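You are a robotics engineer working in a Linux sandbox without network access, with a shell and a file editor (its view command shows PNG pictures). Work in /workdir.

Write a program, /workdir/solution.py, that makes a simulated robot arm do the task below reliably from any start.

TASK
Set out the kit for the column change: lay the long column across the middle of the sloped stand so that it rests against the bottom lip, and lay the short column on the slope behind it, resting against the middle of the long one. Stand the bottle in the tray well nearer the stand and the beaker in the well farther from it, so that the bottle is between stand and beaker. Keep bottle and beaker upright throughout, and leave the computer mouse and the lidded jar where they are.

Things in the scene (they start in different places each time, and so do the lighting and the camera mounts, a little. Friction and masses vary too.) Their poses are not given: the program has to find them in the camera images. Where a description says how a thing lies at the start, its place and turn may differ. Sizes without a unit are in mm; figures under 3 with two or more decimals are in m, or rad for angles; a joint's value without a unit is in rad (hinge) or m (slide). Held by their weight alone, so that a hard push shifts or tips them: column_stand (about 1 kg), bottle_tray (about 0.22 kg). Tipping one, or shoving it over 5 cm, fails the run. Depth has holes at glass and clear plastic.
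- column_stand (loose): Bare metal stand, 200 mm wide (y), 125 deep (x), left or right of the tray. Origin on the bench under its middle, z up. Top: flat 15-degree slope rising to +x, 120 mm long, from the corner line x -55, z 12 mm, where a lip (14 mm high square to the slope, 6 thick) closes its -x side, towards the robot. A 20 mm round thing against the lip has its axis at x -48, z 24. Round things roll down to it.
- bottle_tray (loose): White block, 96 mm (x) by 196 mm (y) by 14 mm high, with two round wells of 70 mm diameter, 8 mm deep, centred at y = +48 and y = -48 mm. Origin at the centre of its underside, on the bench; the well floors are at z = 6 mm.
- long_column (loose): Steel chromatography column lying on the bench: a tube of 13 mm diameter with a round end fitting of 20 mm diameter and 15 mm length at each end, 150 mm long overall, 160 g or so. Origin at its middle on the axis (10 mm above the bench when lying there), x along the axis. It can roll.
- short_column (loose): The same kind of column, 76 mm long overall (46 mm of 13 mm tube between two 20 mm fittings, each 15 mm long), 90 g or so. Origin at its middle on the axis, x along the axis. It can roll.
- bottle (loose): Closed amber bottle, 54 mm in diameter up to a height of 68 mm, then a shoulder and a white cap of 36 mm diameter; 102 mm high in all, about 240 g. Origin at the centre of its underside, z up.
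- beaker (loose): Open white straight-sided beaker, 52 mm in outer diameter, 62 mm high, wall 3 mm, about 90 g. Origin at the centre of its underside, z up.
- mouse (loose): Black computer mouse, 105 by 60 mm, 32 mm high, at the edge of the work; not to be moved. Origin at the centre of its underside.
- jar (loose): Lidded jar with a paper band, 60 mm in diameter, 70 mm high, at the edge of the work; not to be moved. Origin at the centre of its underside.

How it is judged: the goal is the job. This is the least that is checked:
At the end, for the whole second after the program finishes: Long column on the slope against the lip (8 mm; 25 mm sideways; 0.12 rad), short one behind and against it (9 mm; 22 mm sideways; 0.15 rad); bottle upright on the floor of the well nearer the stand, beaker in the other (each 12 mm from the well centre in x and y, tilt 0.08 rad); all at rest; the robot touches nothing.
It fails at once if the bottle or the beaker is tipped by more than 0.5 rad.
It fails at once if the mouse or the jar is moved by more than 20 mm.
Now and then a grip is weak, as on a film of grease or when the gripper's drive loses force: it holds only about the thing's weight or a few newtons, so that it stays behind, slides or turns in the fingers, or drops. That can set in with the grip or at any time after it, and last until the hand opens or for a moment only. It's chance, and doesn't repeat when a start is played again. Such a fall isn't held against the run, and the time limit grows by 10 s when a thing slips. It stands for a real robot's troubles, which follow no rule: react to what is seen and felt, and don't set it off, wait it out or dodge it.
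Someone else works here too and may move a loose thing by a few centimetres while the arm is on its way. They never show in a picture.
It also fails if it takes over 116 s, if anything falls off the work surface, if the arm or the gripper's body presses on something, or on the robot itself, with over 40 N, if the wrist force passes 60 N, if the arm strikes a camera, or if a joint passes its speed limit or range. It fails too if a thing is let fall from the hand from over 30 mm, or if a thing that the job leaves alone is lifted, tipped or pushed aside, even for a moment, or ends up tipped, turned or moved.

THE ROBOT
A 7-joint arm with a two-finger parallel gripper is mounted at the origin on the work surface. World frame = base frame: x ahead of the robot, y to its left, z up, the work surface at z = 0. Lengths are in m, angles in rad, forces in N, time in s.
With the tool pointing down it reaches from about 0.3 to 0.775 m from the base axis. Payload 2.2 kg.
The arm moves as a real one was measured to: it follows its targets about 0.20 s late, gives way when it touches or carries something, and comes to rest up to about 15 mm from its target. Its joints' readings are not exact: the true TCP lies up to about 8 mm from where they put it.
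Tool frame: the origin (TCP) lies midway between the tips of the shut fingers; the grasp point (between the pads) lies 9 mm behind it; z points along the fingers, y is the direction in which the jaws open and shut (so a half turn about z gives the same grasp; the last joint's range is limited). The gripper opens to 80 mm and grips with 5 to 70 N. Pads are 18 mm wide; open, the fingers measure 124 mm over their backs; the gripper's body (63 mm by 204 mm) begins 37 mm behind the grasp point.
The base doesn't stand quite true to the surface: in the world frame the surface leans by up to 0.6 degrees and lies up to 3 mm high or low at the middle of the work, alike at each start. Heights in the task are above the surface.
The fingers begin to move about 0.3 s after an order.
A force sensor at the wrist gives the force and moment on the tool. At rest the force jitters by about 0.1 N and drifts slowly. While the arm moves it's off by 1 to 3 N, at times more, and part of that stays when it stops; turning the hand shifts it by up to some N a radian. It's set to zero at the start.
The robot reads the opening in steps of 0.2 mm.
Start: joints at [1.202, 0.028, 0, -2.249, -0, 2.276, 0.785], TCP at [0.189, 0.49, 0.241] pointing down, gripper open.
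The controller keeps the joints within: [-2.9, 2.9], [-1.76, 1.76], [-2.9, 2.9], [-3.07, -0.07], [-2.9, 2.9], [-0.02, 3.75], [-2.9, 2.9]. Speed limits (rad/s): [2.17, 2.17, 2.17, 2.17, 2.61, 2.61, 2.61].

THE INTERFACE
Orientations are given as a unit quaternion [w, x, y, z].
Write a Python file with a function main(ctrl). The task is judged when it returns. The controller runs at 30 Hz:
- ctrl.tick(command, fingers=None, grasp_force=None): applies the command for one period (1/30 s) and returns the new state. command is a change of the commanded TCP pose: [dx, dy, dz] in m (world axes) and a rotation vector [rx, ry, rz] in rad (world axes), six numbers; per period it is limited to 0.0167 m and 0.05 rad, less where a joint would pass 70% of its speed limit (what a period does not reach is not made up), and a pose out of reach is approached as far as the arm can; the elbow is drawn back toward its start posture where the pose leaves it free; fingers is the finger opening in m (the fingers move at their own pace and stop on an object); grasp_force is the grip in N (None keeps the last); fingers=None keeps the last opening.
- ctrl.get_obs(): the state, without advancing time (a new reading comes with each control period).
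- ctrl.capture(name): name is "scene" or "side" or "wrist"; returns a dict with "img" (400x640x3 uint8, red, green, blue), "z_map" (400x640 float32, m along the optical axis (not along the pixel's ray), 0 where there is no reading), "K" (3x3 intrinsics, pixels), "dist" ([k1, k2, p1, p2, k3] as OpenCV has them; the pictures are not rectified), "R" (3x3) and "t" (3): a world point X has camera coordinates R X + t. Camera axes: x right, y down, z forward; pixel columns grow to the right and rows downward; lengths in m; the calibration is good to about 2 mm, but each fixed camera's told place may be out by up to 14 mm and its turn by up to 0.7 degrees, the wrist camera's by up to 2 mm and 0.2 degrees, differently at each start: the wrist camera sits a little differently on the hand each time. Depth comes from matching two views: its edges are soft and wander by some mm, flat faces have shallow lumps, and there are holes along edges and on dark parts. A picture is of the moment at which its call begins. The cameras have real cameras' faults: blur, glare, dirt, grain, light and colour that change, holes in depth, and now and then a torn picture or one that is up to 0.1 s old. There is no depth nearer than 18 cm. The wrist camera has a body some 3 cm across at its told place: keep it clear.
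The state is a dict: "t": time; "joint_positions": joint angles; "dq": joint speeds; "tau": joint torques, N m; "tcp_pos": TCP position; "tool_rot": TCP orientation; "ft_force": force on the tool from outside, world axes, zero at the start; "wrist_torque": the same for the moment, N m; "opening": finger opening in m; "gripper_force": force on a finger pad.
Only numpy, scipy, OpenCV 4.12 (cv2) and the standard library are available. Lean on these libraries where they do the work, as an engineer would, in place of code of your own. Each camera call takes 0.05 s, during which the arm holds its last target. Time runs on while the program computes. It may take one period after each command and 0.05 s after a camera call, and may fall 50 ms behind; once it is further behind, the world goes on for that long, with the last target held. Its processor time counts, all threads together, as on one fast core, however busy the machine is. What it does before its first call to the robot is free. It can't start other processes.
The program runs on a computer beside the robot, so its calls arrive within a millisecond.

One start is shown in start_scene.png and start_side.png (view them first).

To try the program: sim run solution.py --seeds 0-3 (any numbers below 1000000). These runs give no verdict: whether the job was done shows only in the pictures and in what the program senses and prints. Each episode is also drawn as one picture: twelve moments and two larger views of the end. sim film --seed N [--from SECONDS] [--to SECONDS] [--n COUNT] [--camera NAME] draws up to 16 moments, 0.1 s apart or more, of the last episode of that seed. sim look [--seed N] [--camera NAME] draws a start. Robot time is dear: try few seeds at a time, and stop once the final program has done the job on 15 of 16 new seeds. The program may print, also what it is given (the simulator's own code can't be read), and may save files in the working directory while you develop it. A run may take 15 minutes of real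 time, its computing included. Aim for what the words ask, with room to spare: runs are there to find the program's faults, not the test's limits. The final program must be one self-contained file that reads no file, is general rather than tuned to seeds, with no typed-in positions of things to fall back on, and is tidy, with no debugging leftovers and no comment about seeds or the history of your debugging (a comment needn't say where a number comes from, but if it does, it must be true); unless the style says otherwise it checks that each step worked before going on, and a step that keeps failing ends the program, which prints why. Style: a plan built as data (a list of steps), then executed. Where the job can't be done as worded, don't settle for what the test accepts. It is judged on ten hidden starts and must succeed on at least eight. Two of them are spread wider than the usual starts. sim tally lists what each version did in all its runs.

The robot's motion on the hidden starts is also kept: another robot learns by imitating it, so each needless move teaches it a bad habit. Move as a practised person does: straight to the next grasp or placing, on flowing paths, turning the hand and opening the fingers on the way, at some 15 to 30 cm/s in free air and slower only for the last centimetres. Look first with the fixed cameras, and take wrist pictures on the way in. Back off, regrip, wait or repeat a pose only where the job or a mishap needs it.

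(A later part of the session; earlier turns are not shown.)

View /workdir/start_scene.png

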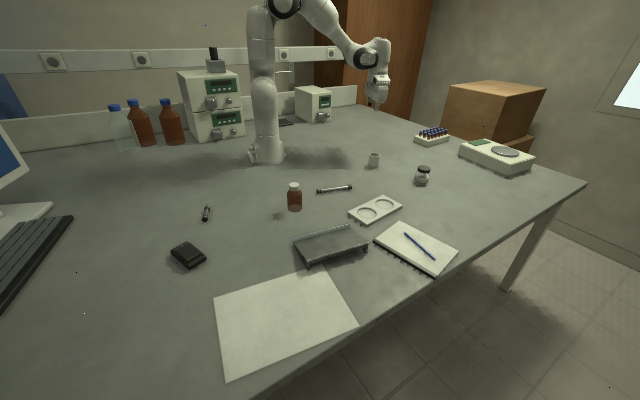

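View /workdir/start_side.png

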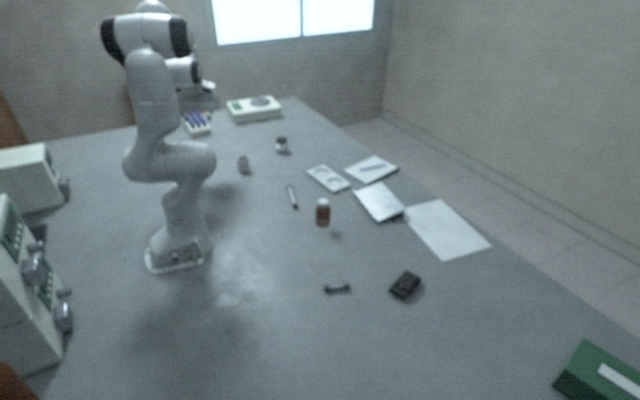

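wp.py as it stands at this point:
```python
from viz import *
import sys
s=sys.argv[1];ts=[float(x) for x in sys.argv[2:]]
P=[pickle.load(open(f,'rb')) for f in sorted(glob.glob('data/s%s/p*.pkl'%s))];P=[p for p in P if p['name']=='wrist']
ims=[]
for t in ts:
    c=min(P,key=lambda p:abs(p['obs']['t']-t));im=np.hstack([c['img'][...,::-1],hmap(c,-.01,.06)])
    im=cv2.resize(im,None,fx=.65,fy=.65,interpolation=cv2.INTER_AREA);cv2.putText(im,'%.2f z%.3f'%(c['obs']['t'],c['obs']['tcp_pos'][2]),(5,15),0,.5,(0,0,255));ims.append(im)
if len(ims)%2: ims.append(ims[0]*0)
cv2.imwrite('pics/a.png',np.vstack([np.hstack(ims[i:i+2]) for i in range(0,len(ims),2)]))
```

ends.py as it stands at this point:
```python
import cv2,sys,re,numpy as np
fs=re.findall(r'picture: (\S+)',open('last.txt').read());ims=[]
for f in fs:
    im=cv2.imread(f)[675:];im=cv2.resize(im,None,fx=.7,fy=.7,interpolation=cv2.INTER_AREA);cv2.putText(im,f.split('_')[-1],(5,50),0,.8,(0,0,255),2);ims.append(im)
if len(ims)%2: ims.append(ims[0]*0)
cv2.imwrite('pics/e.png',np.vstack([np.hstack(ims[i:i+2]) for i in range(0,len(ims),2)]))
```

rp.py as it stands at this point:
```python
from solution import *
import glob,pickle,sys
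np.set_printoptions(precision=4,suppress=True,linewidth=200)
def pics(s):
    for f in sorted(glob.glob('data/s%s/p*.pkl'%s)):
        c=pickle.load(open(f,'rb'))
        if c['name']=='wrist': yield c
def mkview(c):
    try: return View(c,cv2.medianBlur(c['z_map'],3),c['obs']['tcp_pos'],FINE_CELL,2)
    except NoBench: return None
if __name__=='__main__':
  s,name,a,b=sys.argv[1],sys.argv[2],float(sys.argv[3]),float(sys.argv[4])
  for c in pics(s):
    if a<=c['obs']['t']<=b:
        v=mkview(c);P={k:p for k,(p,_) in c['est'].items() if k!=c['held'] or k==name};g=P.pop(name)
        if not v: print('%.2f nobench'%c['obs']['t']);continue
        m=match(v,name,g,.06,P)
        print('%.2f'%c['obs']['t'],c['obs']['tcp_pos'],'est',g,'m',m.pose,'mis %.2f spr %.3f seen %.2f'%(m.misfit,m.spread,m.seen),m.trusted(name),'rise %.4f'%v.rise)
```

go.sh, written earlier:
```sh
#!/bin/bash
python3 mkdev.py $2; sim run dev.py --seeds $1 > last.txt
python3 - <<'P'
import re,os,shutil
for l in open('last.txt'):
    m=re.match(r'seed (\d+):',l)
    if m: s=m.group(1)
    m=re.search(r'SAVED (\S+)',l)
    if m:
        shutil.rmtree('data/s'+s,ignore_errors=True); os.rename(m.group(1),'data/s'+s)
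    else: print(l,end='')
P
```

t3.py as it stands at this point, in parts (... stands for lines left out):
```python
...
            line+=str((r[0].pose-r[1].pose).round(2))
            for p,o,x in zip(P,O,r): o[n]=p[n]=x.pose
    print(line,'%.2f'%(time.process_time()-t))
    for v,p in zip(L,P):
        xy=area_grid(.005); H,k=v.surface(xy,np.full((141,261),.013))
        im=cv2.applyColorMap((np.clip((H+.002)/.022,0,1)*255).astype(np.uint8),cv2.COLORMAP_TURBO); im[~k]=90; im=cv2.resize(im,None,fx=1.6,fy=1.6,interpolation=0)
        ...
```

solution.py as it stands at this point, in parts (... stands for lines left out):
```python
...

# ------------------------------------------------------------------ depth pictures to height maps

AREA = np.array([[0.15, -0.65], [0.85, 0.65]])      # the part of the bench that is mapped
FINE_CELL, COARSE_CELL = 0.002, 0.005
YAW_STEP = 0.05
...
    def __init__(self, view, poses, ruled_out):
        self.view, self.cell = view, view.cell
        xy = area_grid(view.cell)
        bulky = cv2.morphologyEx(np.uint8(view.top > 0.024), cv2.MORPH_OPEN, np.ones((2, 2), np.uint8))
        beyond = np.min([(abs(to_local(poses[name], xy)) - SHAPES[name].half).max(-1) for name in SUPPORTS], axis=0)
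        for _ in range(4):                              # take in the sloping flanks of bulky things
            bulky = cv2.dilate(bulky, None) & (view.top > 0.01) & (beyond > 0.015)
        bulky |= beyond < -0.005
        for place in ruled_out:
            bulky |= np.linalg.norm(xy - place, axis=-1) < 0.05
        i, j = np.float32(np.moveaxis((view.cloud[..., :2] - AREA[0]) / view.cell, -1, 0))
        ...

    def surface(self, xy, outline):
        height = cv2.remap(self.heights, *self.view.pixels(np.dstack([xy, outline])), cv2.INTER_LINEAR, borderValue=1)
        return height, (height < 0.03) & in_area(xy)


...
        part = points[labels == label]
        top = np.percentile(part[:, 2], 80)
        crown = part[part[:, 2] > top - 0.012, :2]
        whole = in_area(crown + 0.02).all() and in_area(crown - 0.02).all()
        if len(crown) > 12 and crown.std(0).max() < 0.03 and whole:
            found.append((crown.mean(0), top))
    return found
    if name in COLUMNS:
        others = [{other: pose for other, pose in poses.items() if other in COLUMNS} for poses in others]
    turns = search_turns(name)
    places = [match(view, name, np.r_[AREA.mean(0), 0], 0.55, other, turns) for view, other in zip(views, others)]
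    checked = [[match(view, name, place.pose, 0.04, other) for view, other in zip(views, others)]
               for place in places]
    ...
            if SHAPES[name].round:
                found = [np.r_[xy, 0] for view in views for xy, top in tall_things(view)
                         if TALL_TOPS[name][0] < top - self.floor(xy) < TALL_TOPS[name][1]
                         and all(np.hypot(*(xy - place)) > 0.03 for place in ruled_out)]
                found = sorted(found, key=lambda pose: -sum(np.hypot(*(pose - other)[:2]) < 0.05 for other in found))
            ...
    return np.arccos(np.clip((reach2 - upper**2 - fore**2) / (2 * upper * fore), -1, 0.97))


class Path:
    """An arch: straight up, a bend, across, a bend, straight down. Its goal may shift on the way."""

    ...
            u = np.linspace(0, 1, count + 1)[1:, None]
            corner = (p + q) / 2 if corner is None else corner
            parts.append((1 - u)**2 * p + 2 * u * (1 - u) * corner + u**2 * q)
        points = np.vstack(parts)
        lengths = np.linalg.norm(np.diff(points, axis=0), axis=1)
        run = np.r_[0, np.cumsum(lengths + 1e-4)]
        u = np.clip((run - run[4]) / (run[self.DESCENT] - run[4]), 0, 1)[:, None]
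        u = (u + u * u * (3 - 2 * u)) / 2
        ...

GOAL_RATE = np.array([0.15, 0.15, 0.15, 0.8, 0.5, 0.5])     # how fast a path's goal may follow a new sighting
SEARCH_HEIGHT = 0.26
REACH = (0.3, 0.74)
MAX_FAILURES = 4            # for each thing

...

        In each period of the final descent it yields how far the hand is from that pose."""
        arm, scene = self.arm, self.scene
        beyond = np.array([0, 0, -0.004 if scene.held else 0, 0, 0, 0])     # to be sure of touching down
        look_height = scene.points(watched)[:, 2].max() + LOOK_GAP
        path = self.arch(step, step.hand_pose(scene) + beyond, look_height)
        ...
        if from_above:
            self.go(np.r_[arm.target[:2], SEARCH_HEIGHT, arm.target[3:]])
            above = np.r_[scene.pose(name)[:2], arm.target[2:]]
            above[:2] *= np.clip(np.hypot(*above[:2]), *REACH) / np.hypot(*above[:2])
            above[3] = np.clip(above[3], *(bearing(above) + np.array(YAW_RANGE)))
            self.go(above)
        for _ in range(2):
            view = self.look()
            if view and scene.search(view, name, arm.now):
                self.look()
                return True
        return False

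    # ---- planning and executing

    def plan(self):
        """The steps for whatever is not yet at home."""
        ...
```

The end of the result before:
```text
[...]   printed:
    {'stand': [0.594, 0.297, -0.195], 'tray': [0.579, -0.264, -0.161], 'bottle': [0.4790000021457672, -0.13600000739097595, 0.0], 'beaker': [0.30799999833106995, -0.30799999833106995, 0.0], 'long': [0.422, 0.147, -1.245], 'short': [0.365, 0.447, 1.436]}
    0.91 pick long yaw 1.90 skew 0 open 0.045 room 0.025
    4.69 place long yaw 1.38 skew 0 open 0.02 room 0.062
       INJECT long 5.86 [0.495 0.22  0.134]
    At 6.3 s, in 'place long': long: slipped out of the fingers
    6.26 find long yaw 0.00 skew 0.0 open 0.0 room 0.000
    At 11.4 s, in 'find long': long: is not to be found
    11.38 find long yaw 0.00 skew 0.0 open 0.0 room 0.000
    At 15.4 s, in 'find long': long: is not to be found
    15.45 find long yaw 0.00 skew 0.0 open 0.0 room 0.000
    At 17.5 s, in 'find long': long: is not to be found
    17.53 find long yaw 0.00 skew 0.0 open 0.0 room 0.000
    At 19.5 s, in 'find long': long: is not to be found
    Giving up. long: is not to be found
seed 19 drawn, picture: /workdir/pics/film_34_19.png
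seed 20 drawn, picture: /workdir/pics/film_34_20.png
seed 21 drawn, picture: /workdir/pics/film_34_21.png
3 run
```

View /workdir/pics/e.png

```bash
cd /workdir; python3 wp.py 21 6.1 6.5 7 7.5 9 11; sim film --seed 19 --from 13.9 --to 15 --n 8 --camera wrist;  sim film --seed 20 --from 5.8 --to 6.9 --n 8 --camera side
```

View /workdir/pics/a.png

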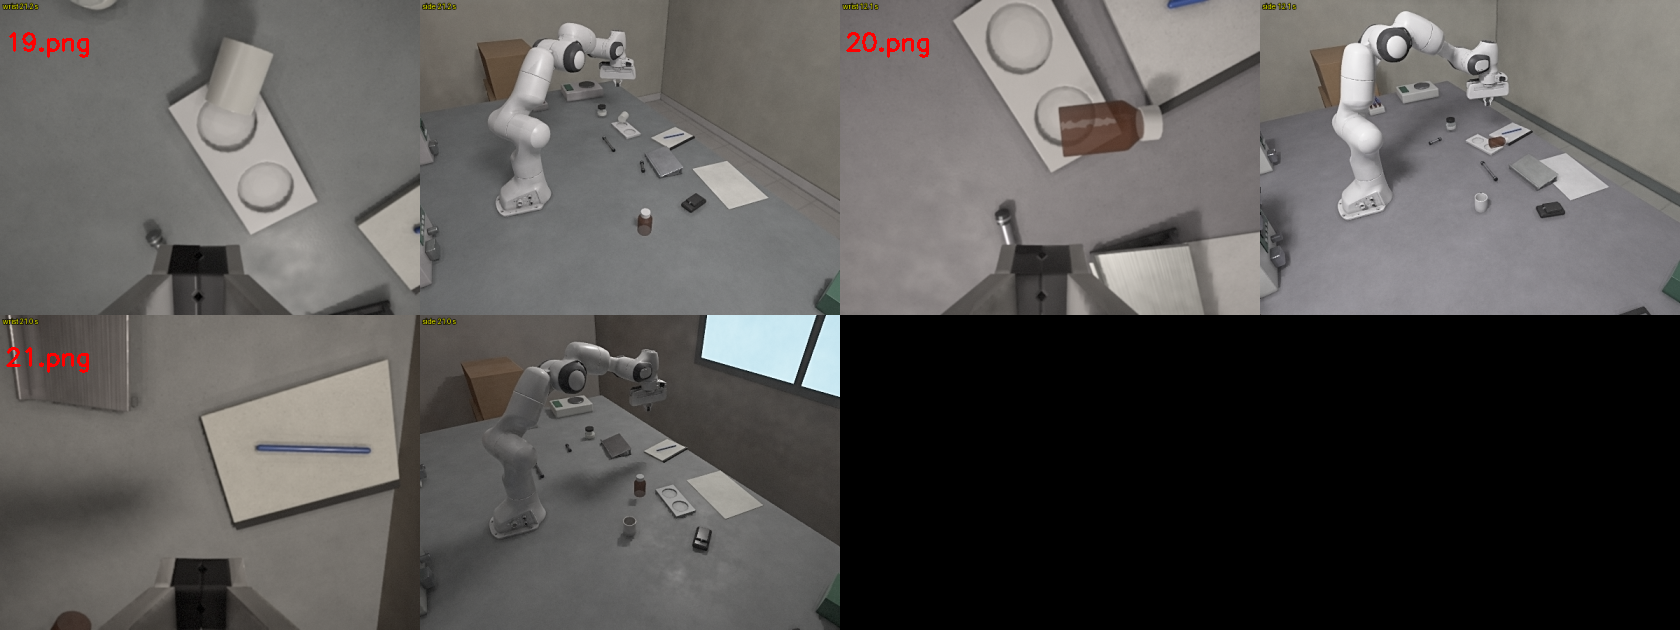

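```text
picture: /workdir/pics/part_0_19.png
picture: /workdir/pics/part_1_20.png
```

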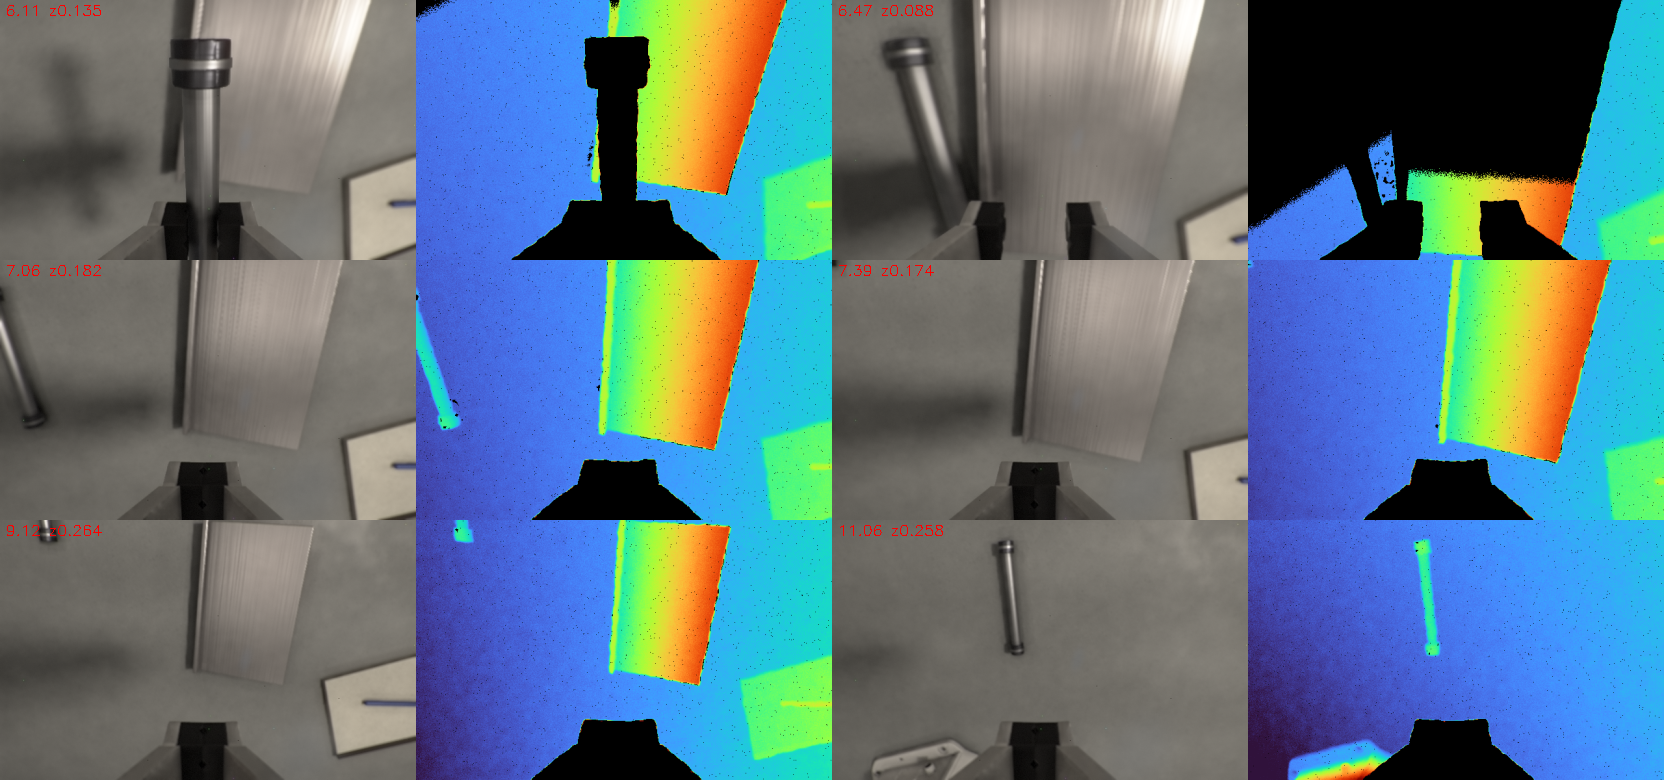

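```bash
cd /workdir; python3 - <<'E'
s=open('solution.py').read()
def rep(a,b):
    global s
    assert s.count(a)>=1,a
    s=s.replace(a,b)
def cut(a,b,new=''):
    global s
    i=s.index(a);j=s.index(b,i);s=s[:i]+new+s[j:]
cut("        bulky = cv2.morphologyEx(np.uint8(view.top","        for place in ruled_out",'''        bulky = cv2.morphologyEx(np.uint8(view.top > 0.025), cv2.MORPH_OPEN, np.ones((2, 2), np.uint8))
        for name in SUPPORTS:
            bulky |= (abs(to_local(poses[name], xy)) < np.subtract(SHAPES[name].half, 0.005)).all(-1)
''')
rep("[[0.15, -0.65], [0.85, 0.65]]","[[-0.05, -0.66], [0.85, 0.66]]")
rep("(height < 0.03) & in_area(xy)","(height < 0.03) & in_area(xy) & (np.linalg.norm(xy, axis=-1) > 0.2)")
rep('''        whole = in_area(crown + 0.02).all() and in_area(crown - 0.02).all()
''','''        whole = in_area(crown + 0.02).all() and in_area(crown - 0.02).all() and np.hypot(*crown.T).min() > 0.2
''')
rep("np.r_[AREA.mean(0), 0], 0.55","np.r_[AREA.mean(0), 0], 0.6")
rep('''        points = np.vstack(parts)
''','''        points = np.vstack(parts)
        points[:, :2] += bow(a, b, points[:, :2])
''')
rep('''class Path:''','''def bow(a, b, points):
    """How to bend the straight line from a to b so that it does not pass close by the robot's base."""
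    along = (b - a) / max((b - a) @ (b - a), 1e-9)
    u, nearest = (points - a) @ along, -a @ along
    closest = a + nearest * (b - a)
    lack = min(0.37, np.hypot(*a), np.hypot(*b)) - np.hypot(*closest)
    if lack <= 0 or not 0.02 < nearest < 0.98:
        return 0
    return np.outer(u * (1 - u) / (nearest * (1 - nearest)), lack * closest / np.hypot(*closest))


class Path:''')
cut("        for _ in range(2):\n            view = self.look()","\n    # ---- planning and",'''        misses, deadline = 0, arm.now + 4
        while misses < 2 and arm.now < deadline:        # a column may still be rolling
            view = self.look()
            if scene.things[name].seen_at < arm.now:
                misses += not (view and scene.search(view, name, arm.now))
            elif scene.things[name].sightings >= 2:
                return True
            for _ in range(6):
                self.advance(None)
        return False
''')
rep("REACH = (0.3, 0.74)","REACH = (0.27, 0.785)       # from the base axis, with the hand pointing down")
rep("np.clip(np.hypot(*above[:2]), *REACH)","np.clip(np.hypot(*above[:2]), REACH[0] + 0.05, REACH[1] - 0.05)")
rep('''        beyond = np.array([0, 0, -0.004''','''        if not REACH[0] < np.hypot(*step.hand_pose(scene)[:2]) < REACH[1] + 0.015:
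            raise Mishap(watched, "is out of reach")
        beyond = np.array([0, 0, -0.004''')
open('solution.py','w').write(s)
s=open('t3.py').read();s=s[:s.index("    for v,p in zip(L,P)")].replace(".55",".6");open('t3.py','w').write(s)
E
export OPENBLAS_NUM_THREADS=1 OPENCV_FOR_THREADS_NUM=1; python3 t3.py 2>&1| cut -c1-3,35-
cat > inj2.py <<'E'
# drop each column once, at a random moment of its first carry
_rng=np.random.default_rng(); _st={}
def HOOK(r,f,g):
    h=r.job.scene.held; t=r.job.arm.now
    if h in COLUMNS and h not in _st: _st[h]=t+_rng.uniform(.3,2.2)
    for k,t0 in _st.items():
        if t0<=t<t0+.12 and h==k:
            if t-t0<.034: print('   INJECT',k,'%.2f'%t,r.job.arm.pose()[:3].round(3))
            return GRIPS[k].width+.01,g
    return f,g
E
./go.sh 19-22 inj2.py; python3 ends.py
```

```text
10  0.45) | 54 70 102 | 53 66 102 lo 0.26 0.30[ 0.01 -0.01 -0.01] sh 0.29 0.34[ 0.   -0.   -0.03] sh 0.50 0.65 0.55
11  0.41) | 55 69 100 | 55 68 96 lo 0.31 0.30[ 0.   -0.   -0.02] sh 0.29 0.27[-0.01 -0.01 -0.02] sh 0.69 0.51 0.49
12  0.44) | 55 70 101 | 54 68 100 lo 0.29 0.32[ 0.01 -0.01 -0.05] sh 0.27 0.30[ 0.01 -0.01 -0.05] sh 0.69 0.45 0.50
13  0.44) | 54 71 99 | 53 66 97 lo 0.30 0.38[-0.    0.01 -0.02] sh 0.28 0.28[-0.01  0.   -0.02] sh 0.50 0.70 0.49
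14  0.46) | 56 70 100 | 54 68 98 lo 0.28 0.29[ 0.   -0.   -0.03] sh 0.38 0.38[-0.01 -0.01 -0.35] sh 0.72 0.46 0.50
15  0.43) | 54 69 100 | 53 69 97 lo 0.30 0.30[-0.   -0.01 -0.02] sh 0.29 0.24[-0.   -0.   -0.12] sh 0.62 0.50 0.48
16  0.49) | 55 69 100 | 54 70 100 lo 0.27 0.28[0.01 0.01 0.03] sh 0.42 0.48[ 0.02 -0.    0.22] sh 0.55 0.60 0.48
17  0.40) | 56 70 100 | 54 70 100 lo 0.30 0.40[ 0.01 -0.01  0.01] sh 0.23 0.47[ 0.01 -0.01 -0.05] sh 0.70 0.51 0.47
18  0.45) | 55 70 101 | 52 65 102 lo 0.27 0.33[ 0.01  0.01 -0.03] sh 0.38 0.27[ 0.01 -0.01 -0.06] sh 0.72 0.49 0.46
19  0.56) | 56 69 101 | 55 71 102 lo 0.46 0.39[-0.   -0.01 -0.05] sh 0.36 0.31[-0.   -0.    0.23] sh 0.71 0.42 0.46
20  0.43) | 55 67 102 | 52 68 100 lo 0.25 0.33[ 0.   -0.   -0.12] sh 0.36 0.39[ 0.01  0.   -0.08] sh 0.56 0.70 0.48
21  0.38) | 55 69 101 | 53 67 100 lo 0.29 0.28[-0.  0.  0.] sh 0.44 0.36[-0.01 -0.01  0.12] sh 0.69 0.47 0.48
22  0.48) | 54 69 101 | 54 68 99 lo 0.34 0.26[-0.    0.01  0.08] sh 0.27 0.31[0.   0.02 0.03] sh 0.70 0.40 0.49
23  0.43) | 54 68 101 | 53 67 100 lo 0.33 0.38[ 0.02  0.01 -0.  ] sh 0.30 0.24[ 0.    0.01 -0.01] sh 0.71 0.44 0.50
24  0.47) | 55 69 99 | 53 70 100 lo 0.32 0.28[ 0.01  0.01 -0.  ] sh 0.36 0.45[ 0.01  0.01 -0.06] sh 0.70 0.51 0.47
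25  0.41) | 56 68 100 | 53 67 102 lo 0.23 0.28[-0.01 -0.    0.03] sh 0.28 0.23[-0.   -0.   -0.05] sh 0.70 0.42 0.49
seed 19: ran (39.33 s, 0.53 s of it while the program computed)
  peaks (forces smoothed over 0.04 s; joint_speed as a share of its limit): {'wrist_N': 7.16, 'joint_speed': 0.58}
  printed:
    {'stand': [0.627, -0.059, -0.19], 'tray': [0.624, 0.34, 0.006], 'bottle': [0.3199999928474426, -0.38499999046325684, 0.0], 'beaker': [0.5370000004768372, 0.16200000047683716, 0.0], 'long': [0.456, 0.228, 1.548], 'short': [0.52, -0.035, 1.123]}
    0.95 pick beaker yaw 0.79 skew 0 open 0.08 room 0.028
    4.92 place beaker yaw 1.31 skew 0 open 0.074 room 0.085
    7.62 pick long yaw 1.55 skew 0 open 0.045 room 0.040
    11.20 place long yaw 1.38 skew 0 open 0.02 room 0.100
       INJECT long 11.57 [0.469 0.224 0.004]
    At 12.0 s, in 'place long': long: slipped out of the fingers
    11.97 find long yaw 0.00 skew 0.0 open 0.0 room 0.000
    12.65 pick long yaw 1.50 skew 0 open 0.045 room 0.036
    14.93 place long yaw 1.38 skew 0 open 0.02 room 0.100
    18.07 pick short yaw 1.14 skew 0 open 0.028 room 0.008
    20.77 place short yaw 1.38 skew 0 open 0.02 room 0.100
       INJECT short 21.43 [ 0.535 -0.045  0.043]
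    At 21.9 s, in 'place short': short: slipped out of the fingers
    21.90 find short yaw 0.00 skew 0.0 open 0.0 room 0.000
    22.87 pick short yaw 0.40 skew 0 open 0.028 room 0.000
    25.27 place short yaw 1.38 skew 0 open 0.02 room 0.100
    27.78 pick bottle yaw 1.33 skew 0 open 0.072 room 0.100
    32.12 place bottle yaw 1.33 skew 0 open 0.06 room 0.063
    36.60 leave bottle yaw 0.00 skew 0.0 open 0.0 room 0.000
    {'long': [0.0035, 0.0007], 'short': [-0.0042, 0.0009], 'bottle': [0.0033, -0.002], 'beaker': [0.0021, 0.0021]}
    Done: all four things were seen in their places.
seed 20: ran (46.51 s, 0.53 s of it while the program computed)
  peaks (forces smoothed over 0.04 s; joint_speed as a share of its limit): {'wrist_N': 23.68, 'joint_speed': 0.52}; upsets: ['long_column was moved 26 mm at 3.8 s']
  printed:
    {'stand': [0.675, -0.238, 0.026], 'tray': [0.625, 0.101, 0.201], 'bottle': [0.4749999940395355, 0.125, 0.0], 'beaker': [0.3499999940395355, -0.2939999997615814, 0.0], 'long': [0.532, -0.127, 1.393], 'short': [0.422, 0.282, 0.145]}
    0.95 pick bottle yaw 1.25 skew 0 open 0.072 room 0.085
    4.85 place bottle yaw 1.25 skew 0 open 0.06 room 0.100
    7.08 pick long yaw 1.39 skew 0 open 0.045 room 0.025
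    10.43 place long yaw 1.60 skew 0 open 0.02 room 0.100
       INJECT long 11.00 [ 0.523 -0.116  0.02 ]
    At 11.4 s, in 'place long': long: slipped out of the fingers
    11.42 find long yaw 0.00 skew 0.0 open 0.0 room 0.000
    12.12 pick long yaw 1.48 skew 0 open 0.045 room 0.000
    At 15.0 s, in 'pick long': long: the fingers stopped at 7 mm
    15.00 find long yaw 0.00 skew 0.0 open 0.0 room 0.000
    16.38 pick long yaw 1.52 skew 0 open 0.045 room 0.000
    At 18.0 s, in 'pick long': long: the fingers met something
    17.97 find long yaw 0.00 skew 0.0 open 0.0 room 0.000
    19.28 pick long yaw 1.77 skew 0.25 open 0.028 room 0.000
    21.37 place long yaw 1.55 skew 0 open 0.02 room 0.100
    23.92 pick beaker yaw 1.52 skew 0 open 0.08 room 0.100
    27.65 place beaker yaw 1.52 skew 0 open 0.074 room 0.035
    31.83 pick short yaw 0.17 skew 0 open 0.045 room 0.044
    35.53 place short yaw 1.55 skew 0 open 0.02 room 0.100
       INJECT short 36.30 [0.43  0.275 0.066]
    At 36.7 s, in 'place short': short: slipped out of the fingers
    36.68 find short yaw 0.00 skew 0.0 open 0.0 room 0.000
    37.42 pick short yaw 0.31 skew 0 open 0.045 room 0.011
    37.85 pick short yaw 0.56 skew 0.25 open 0.045 room 0.019
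    38.40 pick short yaw 0.76 skew 0.45 open 0.045 room 0.013
    40.78 place short yaw 1.56 skew 0 open 0.02 room 0.100
    43.82 leave short yaw 0.00 skew 0.0 open 0.0 room 0.000
    {'long': [0.0018, 0.0006], 'short': [0.0029, 0.0006], 'bottle': [0.0005, -0.0002], 'beaker': [0.0037, 0.0008]}
    Done: all four things were seen in their places.
seed 21: ran (37.08 s, 0.52 s of it while the program computed)
  peaks (forces smoothed over 0.04 s; joint_speed as a share of its limit): {'wrist_N': 5.66, 'joint_speed': 0.44}
  printed:
    {'stand': [0.595, 0.297, -0.195], 'tray': [0.579, -0.264, -0.16], 'bottle': [0.4790000021457672, -0.13600000739097595, 0.0], 'beaker': [0.30799999833106995, -0.30799999833106995, 0.0], 'long': [0.422, 0.147, -1.247], 'short': [0.365, 0.447, 1.443]}
    0.97 pick long yaw 1.89 skew 0 open 0.045 room 0.025
    4.75 place long yaw 1.38 skew 0 open 0.02 room 0.062
       INJECT long 5.35 [0.439 0.155 0.027]
    At 5.8 s, in 'place long': long: slipped out of the fingers
    5.77 find long yaw 0.00 skew 0.0 open 0.0 room 0.000
    6.43 pick long yaw 1.25 skew -0.45 open 0.045 room 0.003
    8.65 place long yaw 1.39 skew 0 open 0.02 room 0.060
    11.22 pick short yaw 1.45 skew 0 open 0.045 room 0.030
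    14.77 place short yaw 1.39 skew 0 open 0.02 room 0.070
       INJECT short 16.07 [0.469 0.386 0.133]
    At 16.5 s, in 'place short': short: slipped out of the fingers
    16.47 find short yaw 0.00 skew 0.0 open 0.0 room 0.000
    17.23 nudge short yaw 1.41 skew 0.0 open 0.0 room 0.000
    20.08 leave short yaw 0.00 skew 0.0 open 0.0 room 0.000
    21.33 pick beaker yaw 1.41 skew 0 open 0.08 room 0.100
    26.32 place beaker yaw 1.41 skew 0 open 0.074 room 0.094
    28.95 pick bottle yaw 1.41 skew 0 open 0.072 room 0.074
    32.37 place bottle yaw 1.41 skew 0 open 0.06 room 0.069
    34.38 leave bottle yaw 0.00 skew 0.0 open 0.0 room 0.000
    {'long': [0.002, 0.0005], 'short': [0.0007, 0.0005], 'bottle': [0.0036, 0.0022], 'beaker': [0.0008, -0.0043]}
    Done: all four things were seen in their places.
seed 22: ran (34.15 s, 0.55 s of it while the program computed)
  peaks (forces smoothed over 0.04 s; joint_speed as a share of its limit): {'wrist_N': 12.37, 'joint_speed': 0.52}
  printed:
    {'stand': [0.653, -0.161, 0.061], 'tray': [0.611, 0.27, 0.138], 'bottle': [0.414000004529953, -0.4090000092983246, 0.0], 'beaker': [0.4729999899864197, 0.15600000321865082, 0.0], 'long': [0.405, 0.363, 1.558], 'short': [0.447, -0.152, 0.526]}
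    0.97 pick long yaw 1.56 skew 0 open 0.045 room 0.051
    4.12 place long yaw 1.63 skew 0 open 0.02 room 0.100
       INJECT long 4.55 [0.405 0.358 0.006]
    At 5.0 s, in 'place long': long: slipped out of the fingers
    4.95 find long yaw 0.00 skew 0.0 open 0.0 room 0.000
    5.68 pick long yaw 1.57 skew 0 open 0.045 room 0.037
    8.03 place long yaw 1.63 skew 0 open 0.02 room 0.100
    12.13 pick short yaw 0.53 skew 0 open 0.045 room 0.068
    15.40 place short yaw 1.63 skew 0 open 0.02 room 0.100
       INJECT short 16.50 [ 0.526 -0.159  0.13 ]
    At 16.9 s, in 'place short': short: slipped out of the fingers
    16.90 find short yaw 0.00 skew 0.0 open 0.0 room 0.000
    17.73 pick bottle yaw 1.47 skew 0 open 0.072 room 0.082
    21.05 place bottle yaw 1.47 skew 0 open 0.06 room 0.087
    25.23 pick beaker yaw 1.47 skew 0 open 0.08 room 0.044
    28.40 place beaker yaw 1.47 skew 0 open 0.074 room 0.034
    31.42 leave beaker yaw 0.00 skew 0.0 open 0.0 room 0.000
    {'long': [0.0034, 0.0017], 'short': [0.0082, 0.0012], 'bottle': [0.0037, 0.0013], 'beaker': [0.0023, 0.0024]}
    Done: all four things were seen in their places.
seed 19 drawn, picture: /workdir/pics/film_38_19.png
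seed 20 drawn, picture: /workdir/pics/film_38_20.png
seed 21 drawn, picture: /workdir/pics/film_38_21.png
seed 22 drawn, picture: /workdir/pics/film_38_22.png
4 run
```

View /workdir/pics/e.png

```bash
cd /workdir; python3 wp.py 20 12.1 12.9 16.3 19.2 37.4 38.4; python3 rp.py 20 long 11.4 13.4;  python3 rp.py 20 short 36.7 39.2
```

View /workdir/pics/a.png

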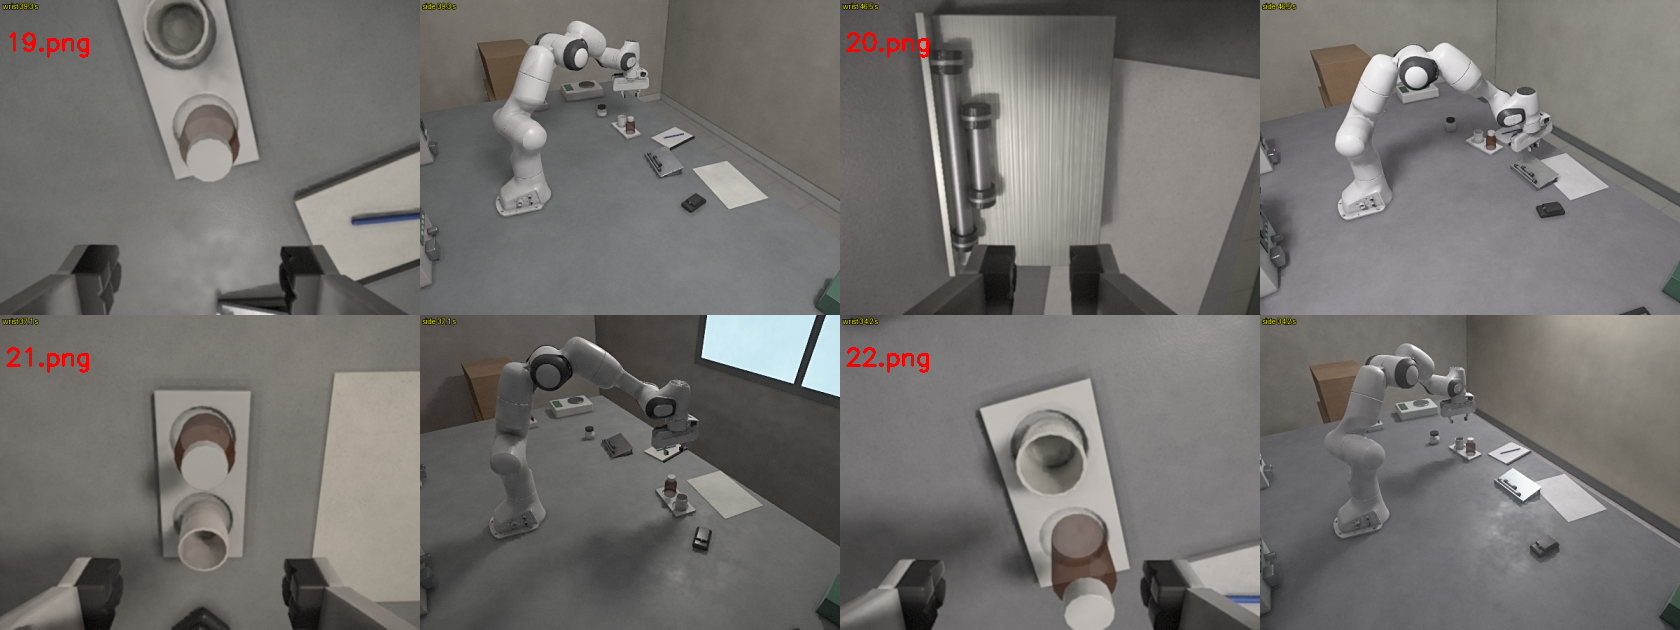

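```text
11.52 [ 0.5749 -0.1627  0.1348] est [ 0.5634 -0.147   1.4821] m [ 0.5738 -0.1519  1.4908] mis 0.42 spr 0.000 seen 0.98 False rise -0.0047
11.70 [ 0.5919 -0.1892  0.1429] est [ 0.5634 -0.147   1.4821] m [ 0.5896 -0.1505  1.4855] mis 0.10 spr 0.002 seen 0.89 True rise -0.0051
11.88 [ 0.5975 -0.1932  0.1574] est [ 0.5896 -0.1505  1.4855] m [ 0.6031 -0.1512  1.4826] mis 0.11 spr 0.002 seen 0.94 True rise -0.0048
12.07 [ 0.6066 -0.194   0.1742] est [ 0.6032 -0.1512  1.4835] m [ 0.6113 -0.1524  1.4893] mis 0.09 spr 0.002 seen 0.77 True rise -0.0046
12.12 [ 0.6073 -0.1941  0.175 ] est [ 0.6076 -0.1518  1.4857] m [ 0.6108 -0.1523  1.4828] mis 0.09 spr 0.000 seen 0.81 True rise -0.0047
12.40 [ 0.6065 -0.1941  0.1687] est [ 0.609  -0.1521  1.4844] m [ 0.6096 -0.1522  1.4891] mis 0.08 spr 0.000 seen 0.77 True rise -0.0047
12.58 [ 0.6073 -0.1847  0.1617] est [ 0.6094 -0.1521  1.4874] m [ 0.6101 -0.1517  1.4888] mis 0.08 spr 0.000 seen 0.87 True rise -0.0046
12.77 [ 0.61   -0.1638  0.1402] est [ 0.6095 -0.152   1.4877] m [ 0.6106 -0.151   1.4881] mis 0.11 spr 0.002 seen 0.88 True rise -0.0044
12.95 [ 0.6099 -0.1507  0.0981] est [ 0.6098 -0.1518  1.4878] m [ 0.6106 -0.155   1.4888] mis 0.18 spr 0.002 seen 0.63 True rise -0.0044
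36.72 [0.4661 0.1957 0.1238] est [0.4624 0.2037 0.4051] m [0.4485 0.2019 0.4058] mis 0.64 spr 0.000 seen 0.81 False rise -0.0026
36.93 [0.4865 0.1444 0.1267] est [0.4624 0.2037 0.4051] m [0.4919 0.1604 0.3109] mis 0.11 spr 0.000 seen 1.00 True rise -0.0030
37.15 [0.4945 0.1245 0.1498] est [0.4919 0.1604 0.3109] m [0.5017 0.129  0.3096] mis 0.12 spr 0.002 seen 1.00 True rise -0.0026
37.37 [0.497  0.1294 0.1729] est [0.5017 0.129  0.3096] m [0.5107 0.1022 0.3137] mis 0.10 spr 0.000 seen 1.00 True rise -0.0025
37.42 [0.4965 0.1302 0.174 ] est [0.5107 0.1022 0.3137] m [0.5116 0.097  0.3155] mis 0.13 spr 0.002 seen 1.00 True rise -0.0025
37.67 [0.4947 0.1314 0.1736] est [0.5112 0.0993 0.3147] m [0.5201 0.0726 0.3088] mis 0.12 spr 0.000 seen 1.00 True rise -0.0025
37.85 [0.4955 0.1261 0.1695] est [0.5201 0.0726 0.3088] m [0.5256 0.058  0.3129] mis 0.09 spr 0.000 seen 1.00 True rise -0.0024
38.03 [0.5057 0.1069 0.1526] est [0.5256 0.058  0.3129] m [0.5291 0.046  0.3161] mis 0.11 spr 0.002 seen 1.00 True rise -0.0026
38.22 [0.5147 0.078  0.1243] est [0.5266 0.0545 0.3138] m [0.532  0.036  0.3211] mis 0.11 spr 0.000 seen 1.00 True rise -0.0028
38.40 [0.522  0.0561 0.0964] est [0.5278 0.0503 0.3155] m [0.5324 0.0279 0.3086] mis 0.15 spr 0.000 seen 0.87 True rise -0.0029
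39.05 [0.5324 0.0432 0.1016] est [0.5324 0.0279 0.3086] m [0.5367 0.0183 0.3113] mis 0.12 spr 0.002 seen 1.00 True rise -0.0028
```

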